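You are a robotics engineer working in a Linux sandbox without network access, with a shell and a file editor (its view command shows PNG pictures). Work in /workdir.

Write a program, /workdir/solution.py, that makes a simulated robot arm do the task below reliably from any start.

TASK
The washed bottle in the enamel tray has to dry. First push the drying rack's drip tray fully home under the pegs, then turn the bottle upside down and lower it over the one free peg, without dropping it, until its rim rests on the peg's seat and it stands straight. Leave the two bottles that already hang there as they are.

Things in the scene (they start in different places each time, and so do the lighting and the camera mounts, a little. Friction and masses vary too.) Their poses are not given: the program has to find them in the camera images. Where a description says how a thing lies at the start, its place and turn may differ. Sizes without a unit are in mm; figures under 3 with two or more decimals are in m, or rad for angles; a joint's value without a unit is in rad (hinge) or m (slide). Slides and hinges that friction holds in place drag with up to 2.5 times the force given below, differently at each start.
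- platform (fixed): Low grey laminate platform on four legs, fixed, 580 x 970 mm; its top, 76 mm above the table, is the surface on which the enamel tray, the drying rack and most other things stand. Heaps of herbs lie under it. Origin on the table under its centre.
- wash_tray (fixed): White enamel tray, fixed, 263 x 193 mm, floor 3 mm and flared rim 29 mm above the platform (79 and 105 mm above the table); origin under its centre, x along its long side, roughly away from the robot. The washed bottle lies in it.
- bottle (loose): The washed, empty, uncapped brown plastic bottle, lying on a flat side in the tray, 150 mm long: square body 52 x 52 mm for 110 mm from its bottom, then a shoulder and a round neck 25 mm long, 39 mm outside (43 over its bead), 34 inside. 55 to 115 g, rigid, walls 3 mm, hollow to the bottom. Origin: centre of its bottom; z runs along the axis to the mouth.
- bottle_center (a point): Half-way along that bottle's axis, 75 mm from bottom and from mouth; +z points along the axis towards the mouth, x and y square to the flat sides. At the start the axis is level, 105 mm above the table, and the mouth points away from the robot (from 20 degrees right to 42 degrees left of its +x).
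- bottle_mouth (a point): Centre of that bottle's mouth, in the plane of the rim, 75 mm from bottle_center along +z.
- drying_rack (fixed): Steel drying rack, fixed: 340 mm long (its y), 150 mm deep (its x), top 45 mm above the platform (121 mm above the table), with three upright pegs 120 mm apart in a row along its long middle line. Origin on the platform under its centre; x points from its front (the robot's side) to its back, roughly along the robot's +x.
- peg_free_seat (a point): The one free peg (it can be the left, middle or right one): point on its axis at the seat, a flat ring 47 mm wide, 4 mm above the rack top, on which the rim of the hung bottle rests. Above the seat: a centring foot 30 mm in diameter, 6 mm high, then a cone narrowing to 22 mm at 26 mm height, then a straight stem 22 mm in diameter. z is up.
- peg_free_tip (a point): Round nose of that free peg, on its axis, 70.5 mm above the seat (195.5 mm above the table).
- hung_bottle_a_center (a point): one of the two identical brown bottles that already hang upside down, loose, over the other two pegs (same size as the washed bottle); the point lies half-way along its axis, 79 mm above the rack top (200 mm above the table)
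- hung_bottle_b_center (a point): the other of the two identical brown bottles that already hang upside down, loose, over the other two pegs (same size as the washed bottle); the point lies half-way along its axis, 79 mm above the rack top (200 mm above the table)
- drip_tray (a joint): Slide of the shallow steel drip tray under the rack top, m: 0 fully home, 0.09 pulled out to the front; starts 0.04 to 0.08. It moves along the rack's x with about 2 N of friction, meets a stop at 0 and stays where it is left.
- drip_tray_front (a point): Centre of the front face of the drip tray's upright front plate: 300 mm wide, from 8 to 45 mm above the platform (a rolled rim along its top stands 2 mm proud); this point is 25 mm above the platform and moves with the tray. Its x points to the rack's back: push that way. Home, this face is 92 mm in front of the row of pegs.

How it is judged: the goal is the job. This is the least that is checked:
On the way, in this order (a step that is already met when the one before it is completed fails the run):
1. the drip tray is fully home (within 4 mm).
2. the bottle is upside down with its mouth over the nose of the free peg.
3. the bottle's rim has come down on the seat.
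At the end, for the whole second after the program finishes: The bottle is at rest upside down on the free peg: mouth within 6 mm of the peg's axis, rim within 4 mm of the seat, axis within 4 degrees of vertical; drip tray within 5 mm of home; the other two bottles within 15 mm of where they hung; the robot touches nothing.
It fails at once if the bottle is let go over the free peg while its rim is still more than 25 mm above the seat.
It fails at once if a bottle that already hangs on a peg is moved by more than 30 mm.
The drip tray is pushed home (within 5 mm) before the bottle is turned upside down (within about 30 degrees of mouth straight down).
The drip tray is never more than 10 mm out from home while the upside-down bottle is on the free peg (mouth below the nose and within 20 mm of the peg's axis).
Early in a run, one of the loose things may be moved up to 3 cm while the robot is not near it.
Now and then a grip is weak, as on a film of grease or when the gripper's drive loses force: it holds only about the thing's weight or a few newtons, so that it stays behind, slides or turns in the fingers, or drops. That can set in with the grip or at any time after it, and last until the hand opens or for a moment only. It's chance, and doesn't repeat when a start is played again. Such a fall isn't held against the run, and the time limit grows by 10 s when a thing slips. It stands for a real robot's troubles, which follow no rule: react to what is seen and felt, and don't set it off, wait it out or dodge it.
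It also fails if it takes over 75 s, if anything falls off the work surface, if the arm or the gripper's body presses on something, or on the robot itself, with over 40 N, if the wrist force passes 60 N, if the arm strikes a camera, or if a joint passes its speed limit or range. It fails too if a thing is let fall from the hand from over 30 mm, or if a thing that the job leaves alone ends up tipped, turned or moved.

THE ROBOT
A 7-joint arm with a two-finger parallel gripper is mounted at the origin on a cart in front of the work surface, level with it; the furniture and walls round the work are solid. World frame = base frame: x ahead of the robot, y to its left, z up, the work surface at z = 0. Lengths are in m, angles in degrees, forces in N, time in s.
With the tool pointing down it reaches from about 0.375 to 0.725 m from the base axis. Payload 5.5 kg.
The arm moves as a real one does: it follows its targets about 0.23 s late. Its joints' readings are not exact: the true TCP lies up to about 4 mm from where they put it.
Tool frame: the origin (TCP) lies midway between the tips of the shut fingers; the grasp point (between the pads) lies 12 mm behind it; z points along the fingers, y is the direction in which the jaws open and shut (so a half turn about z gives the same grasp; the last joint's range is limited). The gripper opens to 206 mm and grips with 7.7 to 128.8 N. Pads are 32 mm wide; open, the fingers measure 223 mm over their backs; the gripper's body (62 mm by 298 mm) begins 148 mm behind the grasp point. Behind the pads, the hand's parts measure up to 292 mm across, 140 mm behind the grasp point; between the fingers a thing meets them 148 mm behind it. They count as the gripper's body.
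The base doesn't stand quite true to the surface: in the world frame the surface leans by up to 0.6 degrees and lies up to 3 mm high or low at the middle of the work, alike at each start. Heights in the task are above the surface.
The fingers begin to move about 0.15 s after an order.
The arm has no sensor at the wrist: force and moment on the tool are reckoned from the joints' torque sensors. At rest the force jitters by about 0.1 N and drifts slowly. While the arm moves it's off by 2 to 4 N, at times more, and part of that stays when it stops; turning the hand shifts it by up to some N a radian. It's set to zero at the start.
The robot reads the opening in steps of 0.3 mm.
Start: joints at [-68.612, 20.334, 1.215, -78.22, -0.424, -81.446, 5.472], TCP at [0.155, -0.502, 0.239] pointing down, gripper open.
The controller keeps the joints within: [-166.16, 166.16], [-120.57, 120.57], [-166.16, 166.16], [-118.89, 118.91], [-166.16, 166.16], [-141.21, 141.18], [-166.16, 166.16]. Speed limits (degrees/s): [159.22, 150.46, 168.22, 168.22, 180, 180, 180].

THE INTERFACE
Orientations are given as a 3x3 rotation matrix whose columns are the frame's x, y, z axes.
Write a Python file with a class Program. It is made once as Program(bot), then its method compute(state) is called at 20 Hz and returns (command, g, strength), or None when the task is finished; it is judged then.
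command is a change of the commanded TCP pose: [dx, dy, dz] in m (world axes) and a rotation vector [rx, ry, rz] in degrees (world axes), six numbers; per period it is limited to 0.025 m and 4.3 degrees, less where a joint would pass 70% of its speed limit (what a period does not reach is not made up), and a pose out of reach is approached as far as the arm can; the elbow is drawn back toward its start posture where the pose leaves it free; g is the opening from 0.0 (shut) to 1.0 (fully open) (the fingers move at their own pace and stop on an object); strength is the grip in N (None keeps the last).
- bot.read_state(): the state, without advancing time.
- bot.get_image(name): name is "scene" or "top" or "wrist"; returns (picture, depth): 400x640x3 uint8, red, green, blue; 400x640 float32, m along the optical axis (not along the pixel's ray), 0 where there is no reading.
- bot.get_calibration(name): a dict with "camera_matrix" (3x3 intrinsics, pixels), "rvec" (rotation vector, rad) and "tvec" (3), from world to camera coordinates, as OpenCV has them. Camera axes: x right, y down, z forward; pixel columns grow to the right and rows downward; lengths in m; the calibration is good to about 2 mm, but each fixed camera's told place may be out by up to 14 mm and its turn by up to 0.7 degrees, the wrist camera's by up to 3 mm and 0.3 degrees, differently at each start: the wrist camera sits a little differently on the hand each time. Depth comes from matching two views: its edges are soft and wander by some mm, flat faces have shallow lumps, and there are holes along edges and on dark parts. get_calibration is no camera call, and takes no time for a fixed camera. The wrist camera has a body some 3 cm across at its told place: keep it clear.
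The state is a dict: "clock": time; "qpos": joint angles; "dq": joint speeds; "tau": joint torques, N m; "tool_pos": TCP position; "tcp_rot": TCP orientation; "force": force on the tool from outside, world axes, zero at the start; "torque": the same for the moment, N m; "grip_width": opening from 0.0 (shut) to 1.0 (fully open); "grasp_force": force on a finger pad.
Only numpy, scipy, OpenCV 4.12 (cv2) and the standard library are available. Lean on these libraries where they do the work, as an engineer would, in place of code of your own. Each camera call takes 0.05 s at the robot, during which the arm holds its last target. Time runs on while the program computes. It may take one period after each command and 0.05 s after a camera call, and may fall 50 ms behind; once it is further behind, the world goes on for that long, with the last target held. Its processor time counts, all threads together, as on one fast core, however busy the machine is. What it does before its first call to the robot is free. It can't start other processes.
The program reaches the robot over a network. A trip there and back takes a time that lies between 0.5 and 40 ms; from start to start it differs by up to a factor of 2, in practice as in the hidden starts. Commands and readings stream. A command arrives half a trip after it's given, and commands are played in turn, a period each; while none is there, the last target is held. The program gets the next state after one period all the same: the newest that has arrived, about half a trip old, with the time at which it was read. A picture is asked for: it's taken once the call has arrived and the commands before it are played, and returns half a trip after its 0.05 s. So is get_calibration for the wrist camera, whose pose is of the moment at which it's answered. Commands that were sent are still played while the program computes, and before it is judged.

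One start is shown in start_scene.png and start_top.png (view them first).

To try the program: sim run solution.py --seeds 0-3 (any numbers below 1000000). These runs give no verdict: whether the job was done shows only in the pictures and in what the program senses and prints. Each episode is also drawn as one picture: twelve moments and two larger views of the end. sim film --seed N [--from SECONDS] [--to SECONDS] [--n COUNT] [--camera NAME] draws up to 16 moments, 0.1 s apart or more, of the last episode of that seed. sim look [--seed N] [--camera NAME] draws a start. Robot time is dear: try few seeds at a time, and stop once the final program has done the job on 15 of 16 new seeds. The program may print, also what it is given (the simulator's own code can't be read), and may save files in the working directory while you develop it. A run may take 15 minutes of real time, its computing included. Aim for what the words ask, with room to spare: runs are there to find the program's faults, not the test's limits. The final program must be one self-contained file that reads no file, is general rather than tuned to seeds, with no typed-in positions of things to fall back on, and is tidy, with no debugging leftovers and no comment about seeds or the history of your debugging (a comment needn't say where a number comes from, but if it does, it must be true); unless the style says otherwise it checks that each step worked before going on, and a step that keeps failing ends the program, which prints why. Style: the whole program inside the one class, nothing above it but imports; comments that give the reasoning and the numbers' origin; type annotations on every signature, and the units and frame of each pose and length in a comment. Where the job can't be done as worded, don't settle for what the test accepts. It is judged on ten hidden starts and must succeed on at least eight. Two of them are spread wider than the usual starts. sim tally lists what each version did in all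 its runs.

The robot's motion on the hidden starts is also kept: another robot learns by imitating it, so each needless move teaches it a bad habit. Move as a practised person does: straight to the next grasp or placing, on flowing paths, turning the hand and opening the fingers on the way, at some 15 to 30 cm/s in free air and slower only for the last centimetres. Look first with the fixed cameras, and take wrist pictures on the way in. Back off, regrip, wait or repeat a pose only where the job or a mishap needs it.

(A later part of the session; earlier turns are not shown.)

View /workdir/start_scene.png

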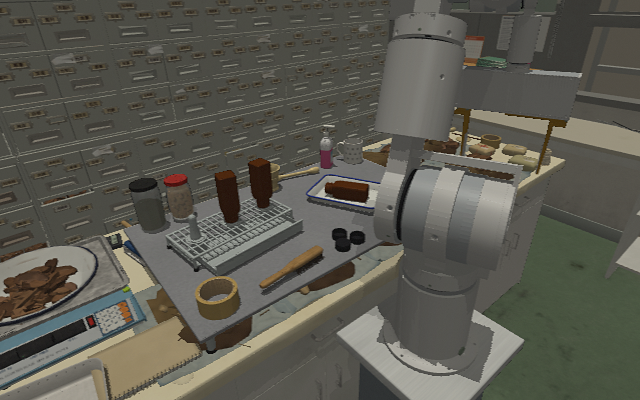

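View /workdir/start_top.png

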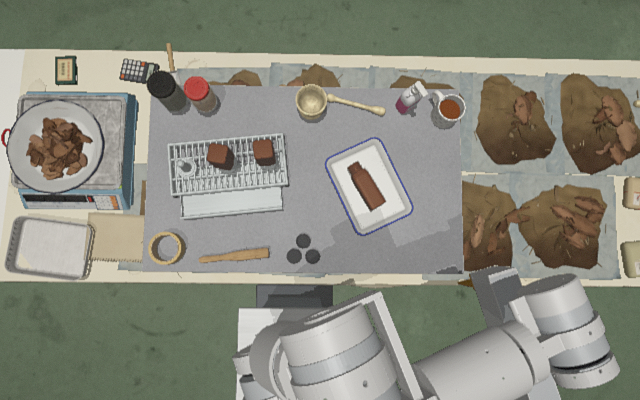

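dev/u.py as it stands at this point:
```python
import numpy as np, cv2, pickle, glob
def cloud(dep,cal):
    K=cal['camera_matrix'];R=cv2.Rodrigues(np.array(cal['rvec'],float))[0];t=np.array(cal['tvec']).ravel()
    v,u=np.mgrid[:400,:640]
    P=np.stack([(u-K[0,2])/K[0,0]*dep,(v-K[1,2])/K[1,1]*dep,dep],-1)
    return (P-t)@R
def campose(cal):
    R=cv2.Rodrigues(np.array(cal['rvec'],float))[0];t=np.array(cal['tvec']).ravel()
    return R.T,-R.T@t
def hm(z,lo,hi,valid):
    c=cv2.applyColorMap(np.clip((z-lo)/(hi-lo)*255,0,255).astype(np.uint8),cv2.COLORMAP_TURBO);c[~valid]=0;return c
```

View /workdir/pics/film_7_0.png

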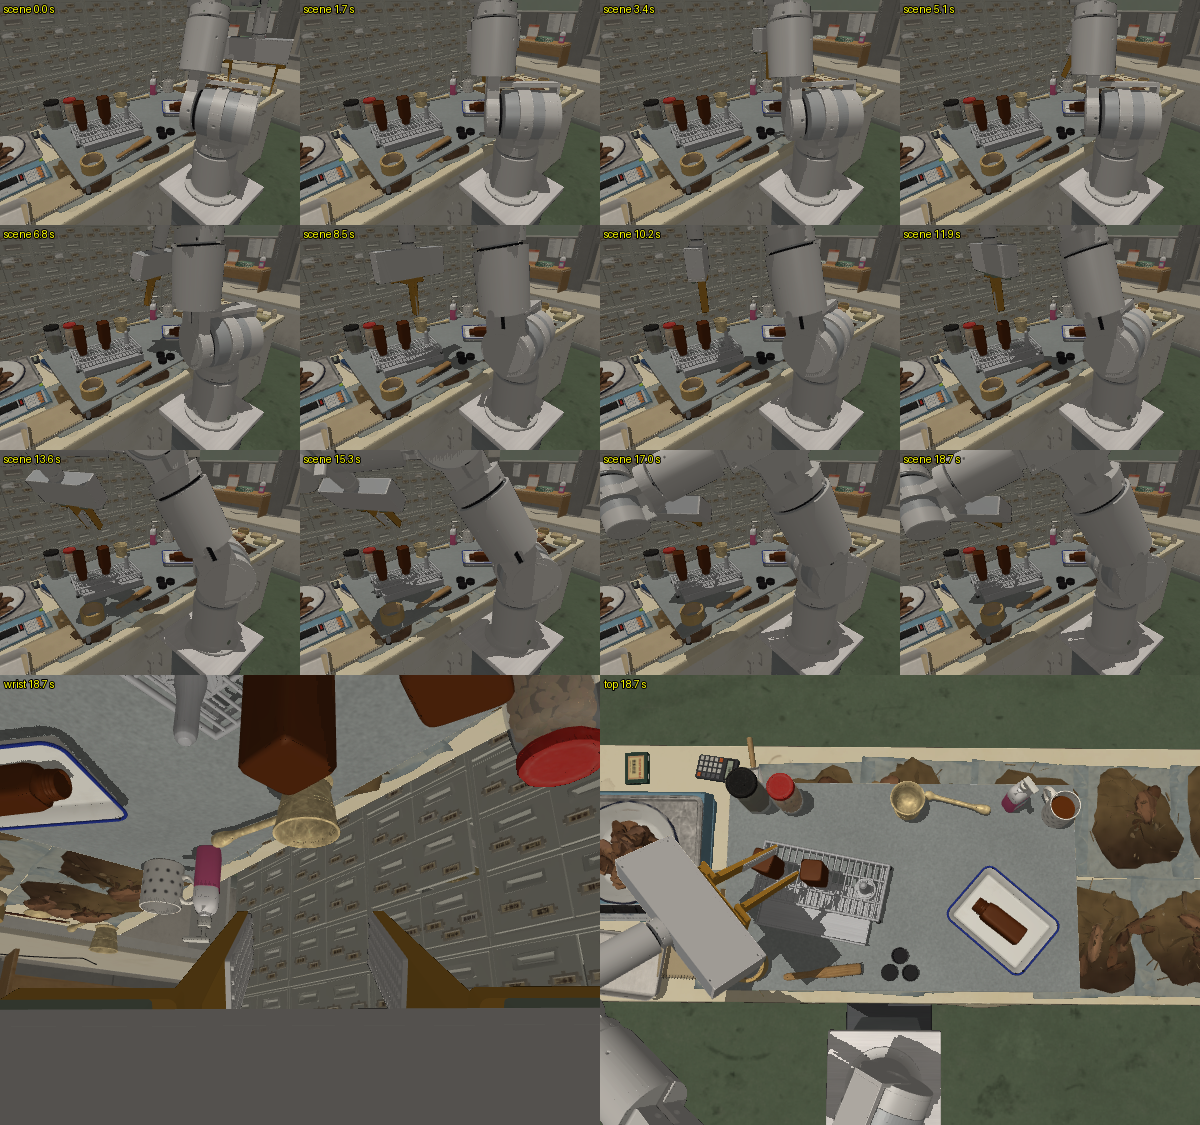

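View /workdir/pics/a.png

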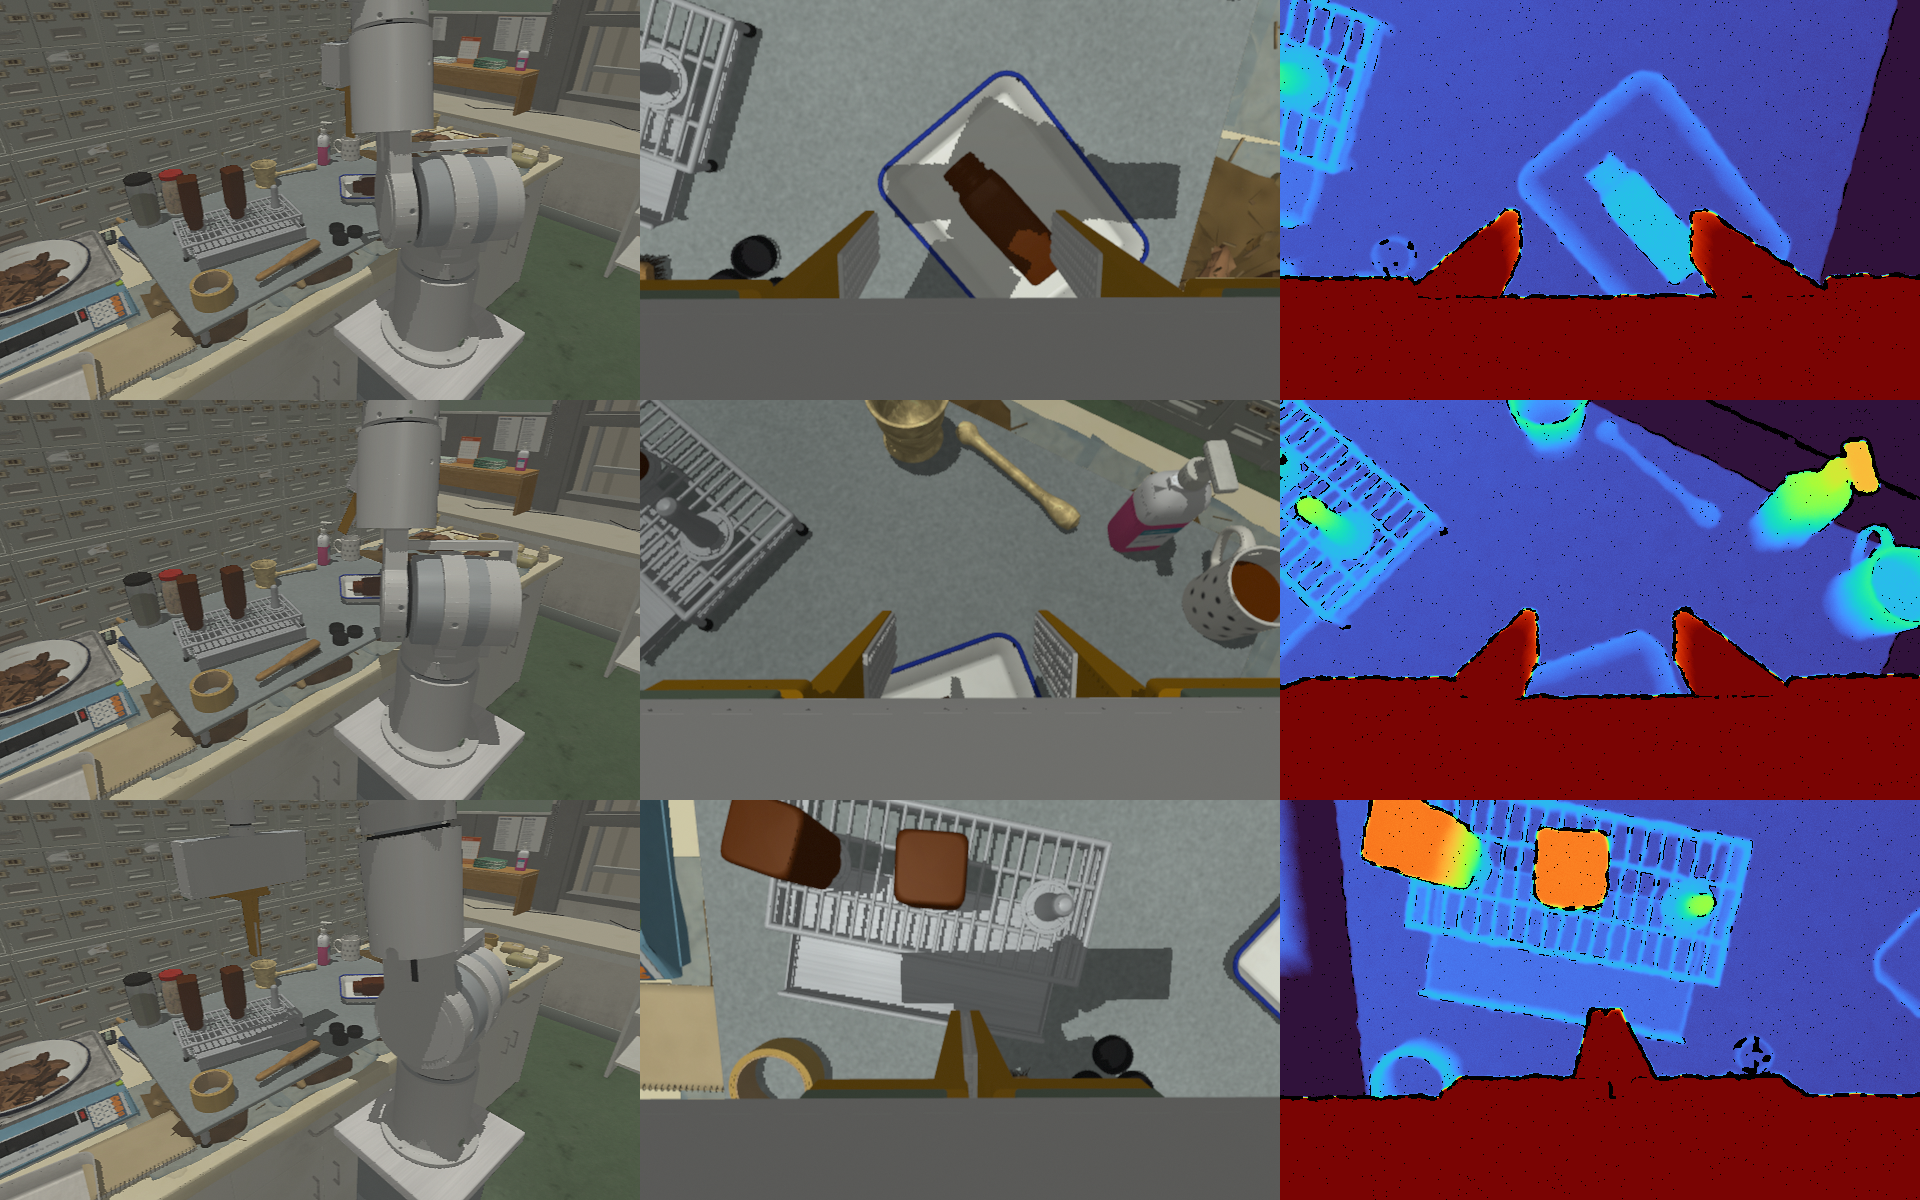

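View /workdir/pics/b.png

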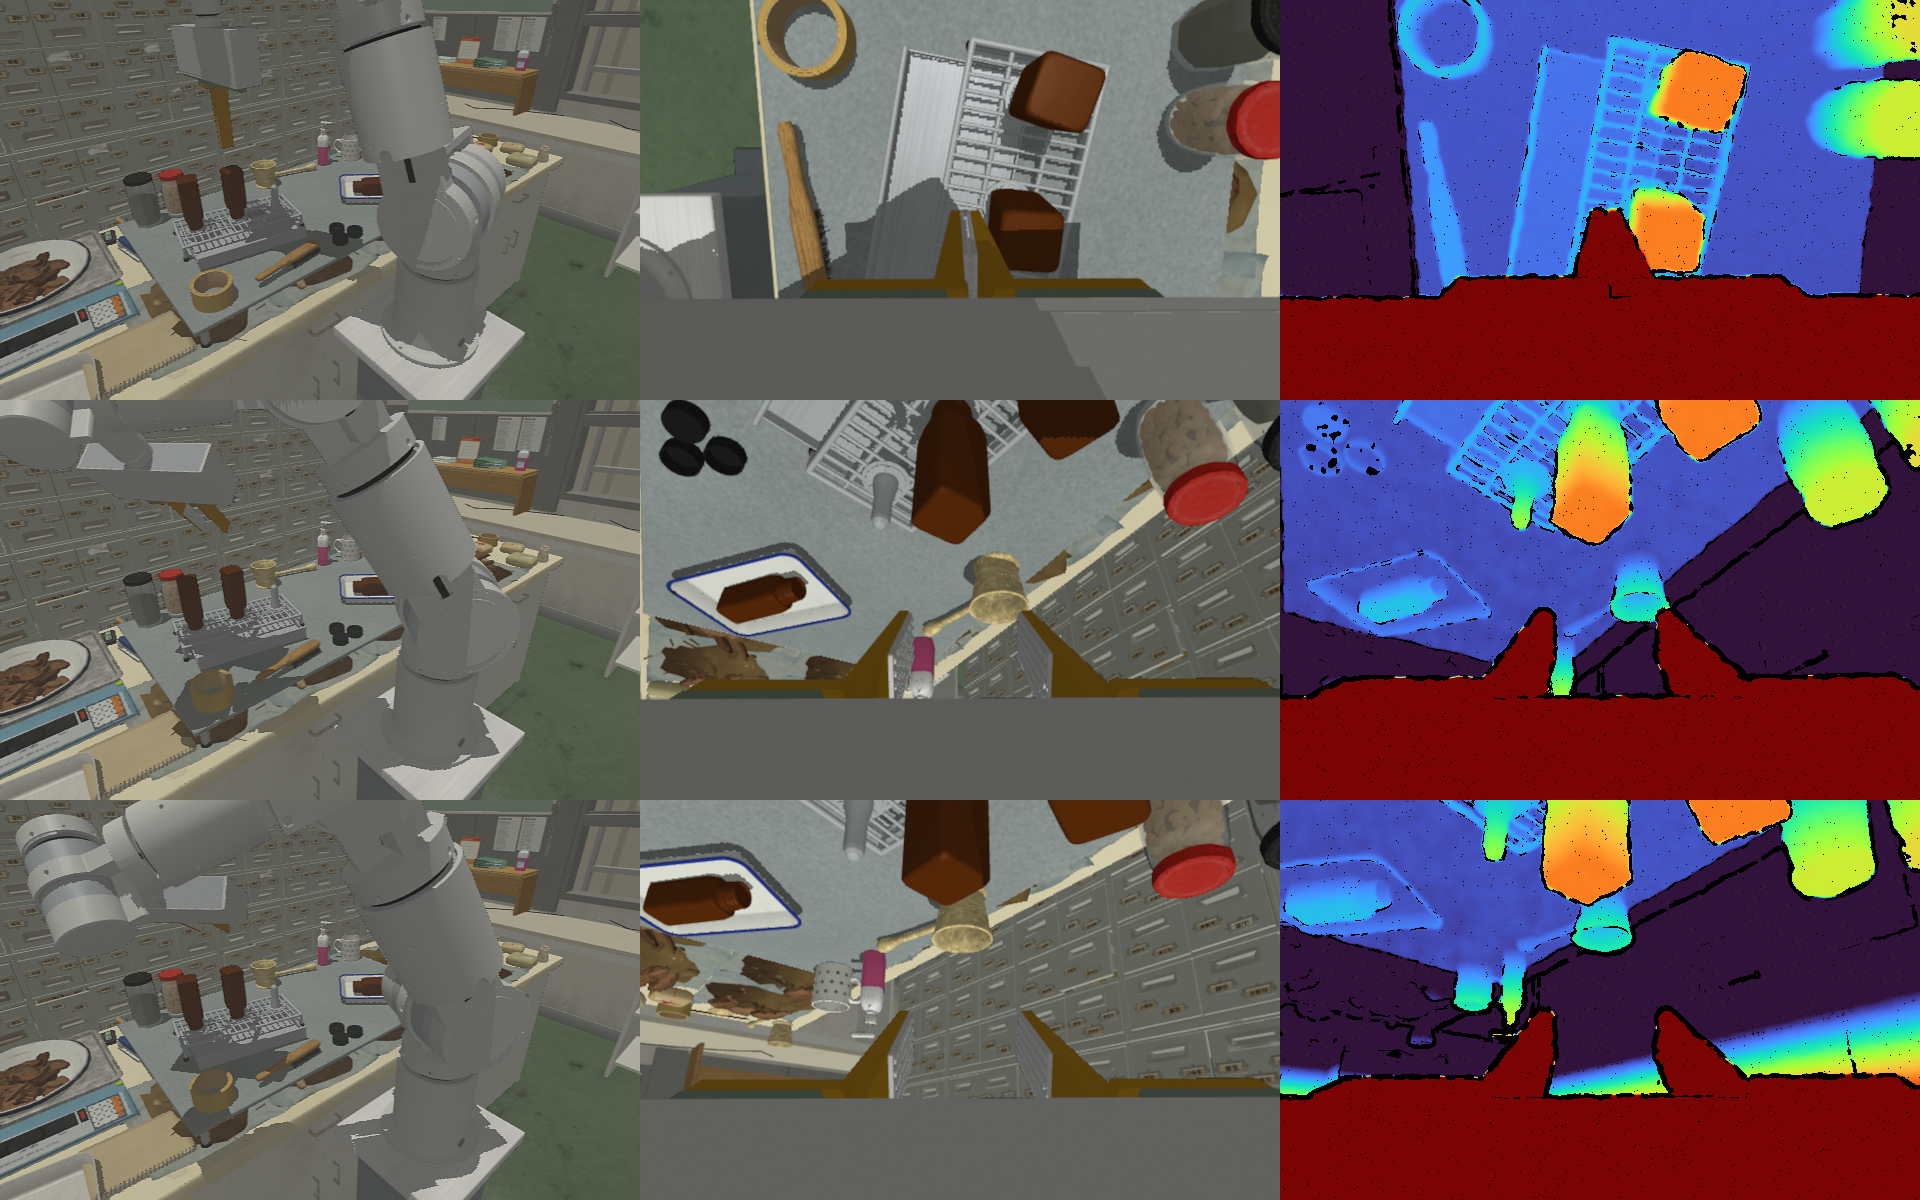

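```bash
cd /workdir/dev; cat > fitk.py <<'E'
from u import *
from scipy.optimize import least_squares
from scipy.spatial.transform import Rotation as Rot
import itertools
np.set_printoptions(precision=4,suppress=True,linewidth=160)
log,pics=pickle.load(open('../data/kin.pkl','rb'))
Q=np.radians([l[0]['qpos'] for l in log]);P=np.array([l[0]['tool_pos'] for l in log]);R=np.array([l[0]['tcp_rot'] for l in log])
best=[]
for sg in itertools.product([1,-1],repeat=7):
    M=Rot.identity(len(Q[::10]))
    for i,a in enumerate('zyzyzyz'): M=M*Rot.from_euler(a,sg[i]*Q[::10,i])
    D=M.inv()*Rot.from_matrix(R[::10]);best.append(((D*D.mean().inv()).magnitude().max(),sg,D.mean().as_matrix()))
best.sort(key=lambda b:b[0]);print(best[:2])
sg=best[0][1]
M=Rot.identity(len(Q));A=[np.tile(np.eye(3),(len(Q),1,1))]
for i,a in enumerate('zyzyzyz'):
    M=M*Rot.from_euler(a,sg[i]*Q[:,i]);A.append(M.as_matrix())
A=np.concatenate(A,2).reshape(-1,24)
x,res,rk,sv=np.linalg.lstsq(A,P.ravel(),rcond=1e-5);print(x.reshape(8,3),rk,sv,np.abs(A@x-P.ravel()).max())
T=np.array([l[0]['clock'] for l in log]);C=np.array([l[1] for l in log]);F=np.array([l[0]['force'] for l in log])
for i in range(0,70,2):print(T[i],C[i],P[i],F[i],log[i][0]['grip_width'])
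E
python3 fitk.py
```

```text
[(np.float64(7.259441358915055e-16), (1, 1, 1, -1, 1, -1, 1), array([[-1., -0., -0.],
       [ 0., -1.,  0.],
       [-0.,  0.,  1.]])), (np.float64(0.5875879674204431), (1, 1, 1, -1, 1, 1, -1), array([[ 0.9997, -0.001 , -0.024 ],
       [ 0.001 , -0.9964,  0.0845],
       [-0.024 , -0.0845, -0.9961]]))]
[[-0.      0.      0.1665]
 [ 0.      0.0499  0.1665]
 [-0.      0.0499  0.2291]
 [ 0.     -0.0413  0.2291]
 [ 0.     -0.0413  0.1827]
 [-0.     -0.0319  0.1827]
 [ 0.     -0.0319  0.2346]
 [ 0.     -0.      0.2346]] 17 [49.3393 48.1106 47.5315 13.6981 12.805   8.8353  7.4267  6.4552  5.0297  3.0026  2.7461  1.9259  1.3237  1.0863  0.6362  0.5024  0.3451  0.      0.
  0.      0.      0.      0.      0.    ] 1.304512053934559e-15
0.0 [ 0.155  -0.501   0.2382] [ 0.1545 -0.5014  0.2381] [0. 0. 0.] 1.0001556420233464
0.0917 [ 0.1588 -0.498   0.2389] [ 0.1545 -0.5014  0.2381] [-0.0139 -0.0252  0.0295] 1.0001556420233464
0.1917 [ 0.1662 -0.4924  0.2403] [ 0.1545 -0.5014  0.2381] [-0.0324  0.0015 -0.0242] 0.9908949416342412
0.2917 [ 0.1766 -0.4843  0.2423] [ 0.1549 -0.5012  0.2384] [-0.9617 -1.5141 -0.5141] 0.8943190661478599
0.3917 [ 0.1898 -0.4741  0.2448] [ 0.1591 -0.4982  0.2394] [-2.3001 -1.5737  0.1947] 0.7739299610894942
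0.4917 [ 0.2054 -0.4621  0.2478] [ 0.1679 -0.4918  0.2408] [-2.415  -0.5127 -1.4296] 0.6495719844357977
0.5917 [ 0.223  -0.4485  0.2511] [ 0.1798 -0.4835  0.243 ] [-1.9027  0.159  -2.2862] 0.5331517509727627
0.6917 [ 0.2422 -0.4336  0.2548] [ 0.1938 -0.473   0.2458] [-3.1859  0.0781 -0.9672] 0.5040466926070039
0.7917 [ 0.2627 -0.4178  0.2587] [ 0.2094 -0.4607  0.2489] [-2.8601  0.6102 -0.3369] 0.5000778210116732
0.8917 [ 0.2842 -0.4012  0.2628] [ 0.227  -0.447   0.2523] [-3.2141  0.0343 -1.8329] 0.5000778210116732
0.9917 [ 0.3062 -0.3842  0.2669] [ 0.2462 -0.4323  0.2559] [-2.256   0.244  -1.1665] 0.5000778210116732
1.0917 [ 0.3283 -0.3671  0.2712] [ 0.2665 -0.4165  0.2598] [-4.184  -0.8906 -0.7243] 0.5000778210116732
1.1917 [ 0.3503 -0.3501  0.2753] [ 0.2878 -0.4001  0.2639] [-3.7133 -0.0758 -0.3146] 0.5000778210116732
1.2917 [ 0.3718 -0.3336  0.2794] [ 0.3085 -0.3822  0.267 ] [-5.7178 -1.6172  0.3667] 0.5000778210116732
1.3917 [ 0.3923 -0.3177  0.2833] [ 0.329  -0.364   0.2699] [-5.1252  0.4083 -2.4831] 0.5000778210116732
1.4917 [ 0.4115 -0.3029  0.287 ] [ 0.3505 -0.3472  0.2742] [-5.2204 -1.3132 -1.3645] 0.5000778210116732
1.5917 [ 0.4291 -0.2893  0.2903] [ 0.372  -0.3313  0.2803] [-5.7604 -0.6645 -0.2926] 0.5000778210116732
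1.6917 [ 0.4447 -0.2772  0.2933] [ 0.3923 -0.3158  0.2859] [-7.2396 -2.0401 -0.5794] 0.5000778210116732
1.7917 [ 0.4579 -0.2671  0.2958] [ 0.4112 -0.3011  0.2898] [-6.225  -1.9433 -0.6085] 0.5000778210116732
1.8917 [ 0.4683 -0.259   0.2978] [ 0.4284 -0.2876  0.2929] [-5.9819 -1.7489 -0.8883] 0.5000778210116732
1.9917 [ 0.4757 -0.2533  0.2992] [ 0.4438 -0.2761  0.2956] [-6.2331 -2.1526 -1.1954] 0.5000778210116732
2.0917 [ 0.4795 -0.2504  0.2999] [ 0.4572 -0.2672  0.2974] [-7.252  -2.6451 -1.4714] 0.5000778210116732
2.1917 [ 0.48 -0.25  0.3 ] [ 0.4674 -0.2601  0.2984] [-6.2715 -3.1939 -0.33  ] 0.5000778210116732
2.2917 [ 0.48 -0.25  0.3 ] [ 0.4742 -0.255   0.2991] [-8.3815 -3.0386 -0.4036] 0.5000778210116732
2.3917 [ 0.48 -0.25  0.3 ] [ 0.4787 -0.2508  0.2996] [-7.3374 -3.2069 -1.7526] 0.5000778210116732
2.4917 [ 0.48 -0.25  0.3 ] [ 0.4802 -0.2496  0.3   ] [-7.2136 -3.5322 -1.619 ] 0.5000778210116732
2.5917 [ 0.48 -0.25  0.3 ] [ 0.4793 -0.2513  0.3004] [-6.8542 -3.448  -1.0014] 0.5000778210116732
2.6917 [ 0.48 -0.25  0.3 ] [ 0.4787 -0.2529  0.3007] [-6.9353 -4.066  -1.0345] 0.5000778210116732
2.7917 [ 0.4802 -0.25    0.3   ] [ 0.4792 -0.2521  0.3006] [-6.8144 -3.3994 -1.0006] 0.5000778210116732
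3.15 [ 0.482 -0.25   0.3  ] [ 0.48   -0.2505  0.3004] [-6.2379 -4.1139 -1.148 ] 0.5000778210116732
3.25 [ 0.4852 -0.25    0.3   ] [ 0.48   -0.2502  0.3004] [-5.9703 -4.2653 -0.4754] 0.4908171206225681
3.35 [ 0.4897 -0.25    0.3   ] [ 0.4793 -0.2494  0.3001] [-7.5686 -3.7985 -0.4266] 0.41673151750972764
3.45 [ 0.4951 -0.25    0.3   ] [ 0.4835 -0.2493  0.2995] [-8.3594 -4.2612 -0.0281] 0.40217898832684823
3.55 [ 0.5013 -0.25    0.3   ] [ 0.4891 -0.2478  0.2989] [-8.1464 -2.6469 -0.989 ] 0.4008560311284047
3.65 [ 0.508 -0.25   0.3  ] [ 0.4931 -0.2467  0.2987] [-8.0652 -3.7596 -1.8128] 0.39953307392996107
```

```bash
cd /workdir/dev; cat > fitn.py <<'E'
from u import *
from scipy.spatial.transform import Rotation as Rot
np.set_printoptions(precision=4,suppress=True,linewidth=160)
log,pics=pickle.load(open('../data/kin.pkl','rb'))
Q=np.radians([l[0]['qpos'] for l in log]);P=np.array([l[0]['tool_pos'] for l in log]);R=np.array([l[0]['tcp_rot'] for l in log])
AX=np.array([[0,0,1],[0,1,0],[0,0,1],[0,-1,0],[0,0,1],[0,-1,0],[0,0,1.]])
OF=np.array([[0,.0998,.333],[0,0,0],[0,-.0826,.4582],[0,0,0],[0,-.0638,.3654],[0,0,0],[0,0,.4692]])
def fk(q):
    M=np.eye(3);p=np.zeros(3);o=[];z=[]
    for i in range(7):
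        z.append(M@AX[i]);o.append(p);M=M@cv2.Rodrigues(AX[i]*q[i])[0];p=p+M@OF[i]
    z=np.array(z);o=np.array(o)
    return p,M@np.diag([-1,-1,1.]),np.vstack([np.cross(z,p-o).T,z.T])
print(max(np.abs(fk(q)[0]-p).max() for q,p in zip(Q,P)))
q0=np.radians([-68.612, 20.334, 1.215, -78.22, -0.424, -81.446, 5.472])
ends=[np.radians(d['state']['qpos']) for d in pics]
idx=np.cumsum([int(T*20)+12 for T in(2.2,1.5,2.5,2,2.5,1.5)])-1
for k in(0,.01,.03,.05,.1,.2,.5,1):
    q=q0.copy();out=[]
    for l in log:
        for it in range(2):
            p,M,J=fk(q);e=np.r_[l[1]-p,cv2.Rodrigues(l[2]@M.T)[0].ravel()];Ji=np.linalg.pinv(J)
            q=q+Ji@e+(it==0)*k*(np.eye(7)-Ji@J)@(q0-q)
        out.append(q)
    print(k,np.degrees(np.array(out)[idx]-ends)[:,2],np.abs(np.degrees(np.array(out)[:-6]-Q[6:])).max(0))
for q in ends:
    n=np.linalg.svd(fk(q)[2])[2][-1];print(n,n@(q0-q))
# hand shape
for d in pics[:3]:
    s=d['state'];C=(cloud(d['wrist'][1],d['wrist'][2])[d['wrist'][1]>0]-s['tool_pos'])@s['tcp_rot']
    C=C[C[:,2]<.02];print('w',s['grip_width']*.103, C[:,2].max())
    for z in np.arange(0,-.2,-.01):
        c=C[(C[:,2]<z)&(C[:,2]>z-.01)]
        if len(c)>5:print(round(z,2),len(c),np.percentile(c[:,0],[2,50,98]),np.percentile(np.abs(c[:,1]),[2,98]))
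E
python3 fitn.py
```

```text
0.0001346529041436062
0 [ 9.8704 14.5001 37.2368 51.3575 68.7276 80.9245] [52.6892  6.9287 80.7571 17.8439 18.3285 28.5129 19.4409]
0.01 [ 9.9506 14.5561 34.4145 44.3072 56.496  64.8937] [43.4507  6.4177 65.0458 15.4288 15.6109 21.2112 15.8803]
0.03 [10.0372 14.5489 31.2025 39.4563 49.7824 60.6091] [40.4213  6.6454 60.3527 14.4785 14.3539 19.3858 14.0282]
0.05 [10.0716 14.5204 29.7065 38.1044 47.8369 60.5106] [40.2781  6.6609 60.1341 14.4362 14.0269 19.3036 13.7192]
0.1 [10.084  14.4914 28.4032 37.3018 46.6008 60.8465] [40.5464  6.6317 60.5438 14.5157 13.8523 19.4578 13.8094]
0.2 [10.073  14.4917 27.9054 37.1167 46.3735 60.952 ] [40.6874  6.6158 60.7594 14.5573 13.8354 19.5393 13.857 ]
0.5 [10.0696 14.4939 27.8203 37.1021 46.3636 60.9575] [40.7074  6.6135 60.79   14.565  13.847  19.551  13.8637]
1 [10.0696 14.4939 27.8201 37.1021 46.3636 60.9575] [40.7075  6.6135 60.7901 14.569  13.8566 19.551  13.8637]
[ 0.5386  0.1384 -0.7558  0.2156  0.1873 -0.0122 -0.1945] -0.21824729411857147
[ 0.5479  0.1508 -0.745   0.2061  0.2081 -0.0895 -0.1682] -0.3650921259339021
[-0.6134 -0.1454  0.7393 -0.1898 -0.075   0.0135  0.1191] 0.5627884734001787
[-0.522  -0.1411  0.7649 -0.2243 -0.1896  0.0146  0.1899] 0.7689515377233934
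[-0.4142 -0.1687  0.7611 -0.2179 -0.3103 -0.167   0.2214] 0.8806059129936372
[-0.4393 -0.2103  0.7337 -0.1844 -0.302  -0.2377  0.2068] 1.1225508003381204
w 0.051508015564202335 0.019777032175073452
0.0 171 [-0.0325  0.0018  0.0148] [0.0508 0.1023]
-0.01 410 [-0.0301  0.0056  0.0158] [0.05   0.0702]
-0.02 554 [-0.02    0.0051  0.0164] [0.0501 0.0741]
-0.03 657 [-0.0168  0.006   0.0162] [0.0501 0.0701]
-0.04 720 [-0.0148  0.0058  0.0156] [0.0505 0.0645]
-0.05 781 [-0.0124  0.0058  0.0159] [0.0507 0.0685]
-0.06 921 [-0.0109  0.0063  0.0159] [0.0508 0.0689]
-0.07 1029 [-0.0074  0.0084  0.0159] [0.0507 0.068 ]
-0.08 1517 [-0.0037  0.008   0.0158] [0.051  0.0657]
-0.09 1015 [0.0003 0.0114 0.0159] [0.0504 0.0696]
-0.1 1055 [0.0037 0.0135 0.016 ] [0.0483 0.0782]
-0.11 1001 [0.0079 0.0149 0.0162] [0.0469 0.0902]
-0.12 966 [0.0118 0.0154 0.0189] [0.0389 0.0893]
-0.13 378 [0.0148 0.0171 0.0238] [0.0051 0.0887]
-0.14 715 [0.0189 0.0255 0.0274] [0.0065 0.0884]
-0.15 3263 [0.0239 0.0267 0.0276] [0.0242 0.0833]
-0.16 1994 [0.0267 0.0295 0.0306] [0.0019 0.0752]
-0.17 13497 [0.0296 0.0303 0.031 ] [0.0012 0.0668]
-0.18 17327 [0.0296 0.0303 0.031 ] [0.0011 0.0598]
-0.19 22871 [0.0295 0.0303 0.0311] [0.001  0.0531]
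w 0.04115190661478599 0.01899741877270479
0.0 137 [-0.0301  0.0002  0.0128] [0.0407 0.1006]
-0.01 321 [-0.0248  0.0043  0.0136] [0.0402 0.0591]
-0.02 457 [-0.0212  0.0037  0.0137] [0.0398 0.0796]
-0.03 516 [-0.0187  0.0046  0.0136] [0.0397 0.0635]
-0.04 598 [-0.0163  0.0044  0.0135] [0.0397 0.0591]
-0.05 710 [-0.0141  0.0053  0.0135] [0.0399 0.0706]
-0.06 837 [-0.0127  0.0066  0.0134] [0.0399 0.0578]
-0.07 876 [-0.0097  0.0075  0.0134] [0.0399 0.0578]
-0.08 1321 [-0.0056  0.0064  0.0135] [0.0403 0.0548]
-0.09 951 [-0.0029  0.0098  0.0135] [0.0407 0.0564]
-0.1 936 [0.0018 0.0121 0.0137] [0.0418 0.0765]
-0.11 965 [0.0058 0.013  0.0139] [0.0398 0.0939]
-0.12 809 [0.0096 0.0134 0.0169] [0.0305 0.0813]
-0.13 331 [0.0125 0.0157 0.0217] [0.0078 0.0852]
-0.14 772 [0.0172 0.0238 0.0251] [0.0113 0.0842]
-0.15 4253 [0.0225 0.0249 0.0255] [0.0253 0.079 ]
-0.16 2328 [0.025  0.0274 0.0284] [0.0021 0.0736]
-0.17 13434 [0.0277 0.0283 0.0289] [0.0013 0.0657]
-0.18 17452 [0.0276 0.0283 0.029 ] [0.0011 0.0586]
-0.19 22892 [0.0276 0.0283 0.0291] [0.001  0.0517]
w 0.0002725291828793774 0.018864370001238025
0.0 55 [-0.0391  0.0132  0.0145] [0.0004 0.1656]
-0.01 106 [-0.0316  0.0143  0.0149] [0.0004 0.1127]
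-0.02 137 [-0.0285  0.0142  0.015 ] [0.0002 0.1408]
-0.03 160 [-0.0249  0.0144  0.0153] [0.0003 0.1316]
-0.04 215 [-0.0214  0.0144  0.0153] [0.0001 0.1383]
-0.05 219 [-0.004   0.0144  0.0152] [0.0003 0.051 ]
-0.06 277 [0.0074 0.0145 0.0155] [0.0003 0.0138]
-0.07 370 [0.0004 0.0147 0.0155] [0.0003 0.0142]
-0.08 779 [-0.0031  0.0124  0.0156] [0.0002 0.0125]
-0.09 535 [0.0004 0.0145 0.0156] [0.0012 0.0142]
-0.1 541 [0.0045 0.0147 0.0153] [0.0023 0.0481]
-0.11 388 [0.0074 0.0149 0.0164] [0.0028 0.0825]
-0.12 241 [0.0101 0.0154 0.0196] [0.0022 0.103 ]
-0.13 206 [0.0134 0.0209 0.0232] [0.003  0.0853]
-0.14 705 [0.0188 0.0253 0.0266] [0.0026 0.0676]
-0.15 4467 [0.0242 0.0264 0.0271] [0.0037 0.0545]
-0.16 2127 [0.0262 0.0287 0.03  ] [0.002  0.0691]
-0.17 13233 [0.0291 0.0298 0.0305] [0.0014 0.0658]
-0.18 17213 [0.0291 0.0298 0.0305] [0.0011 0.0591]
-0.19 22786 [0.029  0.0298 0.0305] [0.001  0.0526]
```

```bash
cd /workdir/dev; sed -n '1,15p' fitn.py > km.py; sed -i '/^print(max/d' km.py; cat > fitn2.py <<'E'
from km import *
from scipy.optimize import least_squares
q0=np.radians([-68.612, 20.334, 1.215, -78.22, -0.424, -81.446, 5.472])
for i in range(0,len(Q)-4,6):
    n=np.linalg.svd(fk(Q[i+2])[2])[2][-1];n*=np.sign(n[2]);print(i,np.degrees(Q[i]).round(1),np.degrees(n@(Q[i+4]-Q[i]))/4)
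def sim(x):
    q=q0.copy();out=[]
    W=np.ones(7)
    for l in log:
        p,M,J=fk(q);e=np.r_[l[1]-p,cv2.Rodrigues(l[2]@M.T)[0].ravel()];Ji=np.linalg.pinv(J)
        q=q+Ji@e+(np.eye(7)-Ji@J)@(x*(q0-q))
        out.append(q)
    return (np.array(out)[:-6]-Q[6:])
r=least_squares(lambda x:sim(x)[:,2],np.array([0,0,.05,0,0,0,0]),max_nfev=20);print(r.x,np.degrees(np.abs(sim(r.x)).max(0)))
for d in pics:
    Rc,p=campose(d['wrist'][2]);s=d['state'];print(s['tcp_rot'].T@(p-s['tool_pos']))
E
python3 fitn2.py
```

```text
0 [-68.6  20.3   1.2 -78.3  -0.4 -81.4   5.5] -0.00014624031343290068
6 [-68.6  20.3   1.2 -78.3  -0.4 -81.4   5.2] -0.012183010689725568
12 [-66.3  18.7   2.5 -79.8  -0.8 -81.4   2.8] -0.07002945054434694
18 [-61.6  16.1   5.2 -81.8  -1.4 -82.1  -1.7] -0.15333913728097207
24 [-55.6  14.    8.9 -82.6  -2.1 -83.4  -7.5] -0.23265037019911428
30 [-49.3  13.4  13.2 -81.8  -3.  -85.4 -13.7] -0.3236181228328794
36 [-43.5  14.1  17.1 -78.5  -4.2 -87.8 -19.6] -0.39505483926611545
42 [-39.   16.3  19.7 -74.3  -5.5 -90.1 -24.3] -0.4103989001304254
48 [-36.4  17.9  20.1 -71.8  -6.  -91.3 -26.8] -0.3856880437731429
54 [-35.1  18.3  18.5 -71.1  -6.  -91.5 -27.5] -0.5714195925345094
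60 [-33.8  18.6  16.7 -70.5  -5.2 -91.5 -28.1] -0.2817331926297839
66 [-33.9  18.4  15.5 -70.9  -3.1 -89.7 -31.5] -0.2672456007308161
72 [-36.3  16.8  14.  -73.    2.  -85.5 -39.9] -0.22701204352953153
78 [-40.2  15.9  12.8 -75.    9.1 -81.1 -51.3] -0.1787163939873709
84 [-44.2  15.8  12.2 -76.1  15.9 -78.4 -61.9] -0.12723916172472471
90 [-46.1  16.2  11.8 -76.5  19.4 -77.4 -67.4] -0.1022451764964588
96 [-46.2  16.5  11.4 -76.5  20.  -77.3 -68.3] -0.14537473269537332
102 [-45.8  16.6  10.8 -76.5  20.1 -77.3 -68.4] -0.12135308463011181
108 [-43.8  15.5  10.2 -77.6  19.6 -76.8 -65.8] -0.10195515156586081
114 [-38.3  11.7   9.4 -81.2  17.  -75.8 -57.6] -0.20891638265899207
120 [-30.    7.3   9.4 -85.1  12.5 -75.4 -43.9] -0.316073533261407
126 [-20.7   3.8  11.5 -87.4   7.1 -76.7 -26.3] -0.4215683629581982
132 [-11.7   2.7  15.1 -87.5   2.4 -80.7  -7.9] -0.49002704799063157
138 [ -3.8   3.6  18.4 -84.8  -0.7 -85.8   8.3] -0.5325349091752082
144 [  2.7   6.2  20.2 -80.9  -2.3 -90.5  20.2] -0.5089627578690715
150 [  7.    8.3  20.5 -77.9  -3.  -93.5  26.4] -0.4323596897575823
156 [  9.    9.4  18.9 -76.6  -3.1 -94.4  27.5] -0.4177086946568181
162 [ 11.2  10.   16.4 -75.8  -2.9 -94.5  27.2] -0.16652331646140264
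168 [ 11.9  10.3  15.7 -75.3  -2.8 -94.7  24.8] -0.3471733687883193
174 [ 12.5  11.3  15.6 -73.7  -2.8 -95.4  15.1] -0.3808907772070977
180 [ 12.6  12.7  16.6 -71.3  -3.3 -96.4  -0.5] -0.3596501940944302
186 [ 12.6  14.3  18.4 -68.5  -4.2 -97.8 -18.8] -0.3765339360154588
192 [ 12.6  16.   20.3 -65.6  -5.3 -99.3 -36.4] -0.3644232848580832
198 [  12.6   17.4   21.4  -63.2   -6.1 -100.5  -50.1] -0.3226499155258614
204 [  13.    18.2   21.5  -61.7   -6.4 -101.1  -56.7] -0.3379529538731824
210 [  14.1   18.5   20.1  -61.2   -6.4 -101.2  -57.9] -0.49123224678704513
216 [  15.2   18.9   18.5  -60.7   -6.  -101.3  -58.4] -0.22645309363555355
222 [  16.9   19.5   17.9  -59.9   -7.4 -101.9  -58.6] -0.2656020655448838
228 [  20.8   20.9   17.9  -58.3  -12.1 -103.6  -58.8] -0.3000666282958802
234 [  26.    22.9   17.9  -56.7  -18.9 -105.7  -59.5] -0.32646701041590726
240 [  31.9   25.3   17.4  -56.1  -26.4 -107.4  -60.9] -0.3990581603118161
246 [  37.7   27.4   16.   -56.5  -33.5 -108.2  -62.7] -0.41521495410546405
252 [  42.9   29.2   13.8  -58.6  -39.1 -108.2  -64.5] -0.4384274449217163
258 [  46.8   30.4   11.2  -61.3  -43.  -107.1  -65.8] -0.45003814230676525
264 [  49.5   31.3    8.8  -62.7  -44.6 -106.1  -66.7] -0.4088519812306122
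270 [  50.8   31.7    6.8  -62.8  -44.7 -105.6  -67.3] -0.40610868832282154
276 [  52.2   32.3    4.4  -61.9  -43.4 -105.   -68. ] -0.16325242206324864
282 [  53.2   32.3    3.2  -62.2  -43.3 -104.3  -68.1] -0.30990319822978324
288 [  56.1   32.3    0.9  -66.3  -44.5 -102.1  -66.9] -0.30095637524247043
294 [ 59.9  31.9  -1.7 -71.8 -46.8 -99.1 -64.8] -0.2960497922638517
300 [ 63.6  31.7  -4.2 -77.1 -49.3 -96.5 -62.6] -0.26559648764981275
306 [ 66.1  31.7  -6.2 -80.3 -50.7 -94.7 -61.1] -0.23919141029934576
[-0.0002  0.058   0.0269  0.0305  0.0289  0.029   0.0007] [0.6266 0.5627 0.822  0.5193 0.4484 0.652  0.9718]
[ 0.0675 -0.0063 -0.257 ]
[ 0.0656 -0.0051 -0.2568]
[ 0.0671 -0.0059 -0.2571]
[ 0.0672 -0.0056 -0.257 ]
[ 0.067  -0.0054 -0.2577]
[ 0.0686 -0.0061 -0.2567]
```

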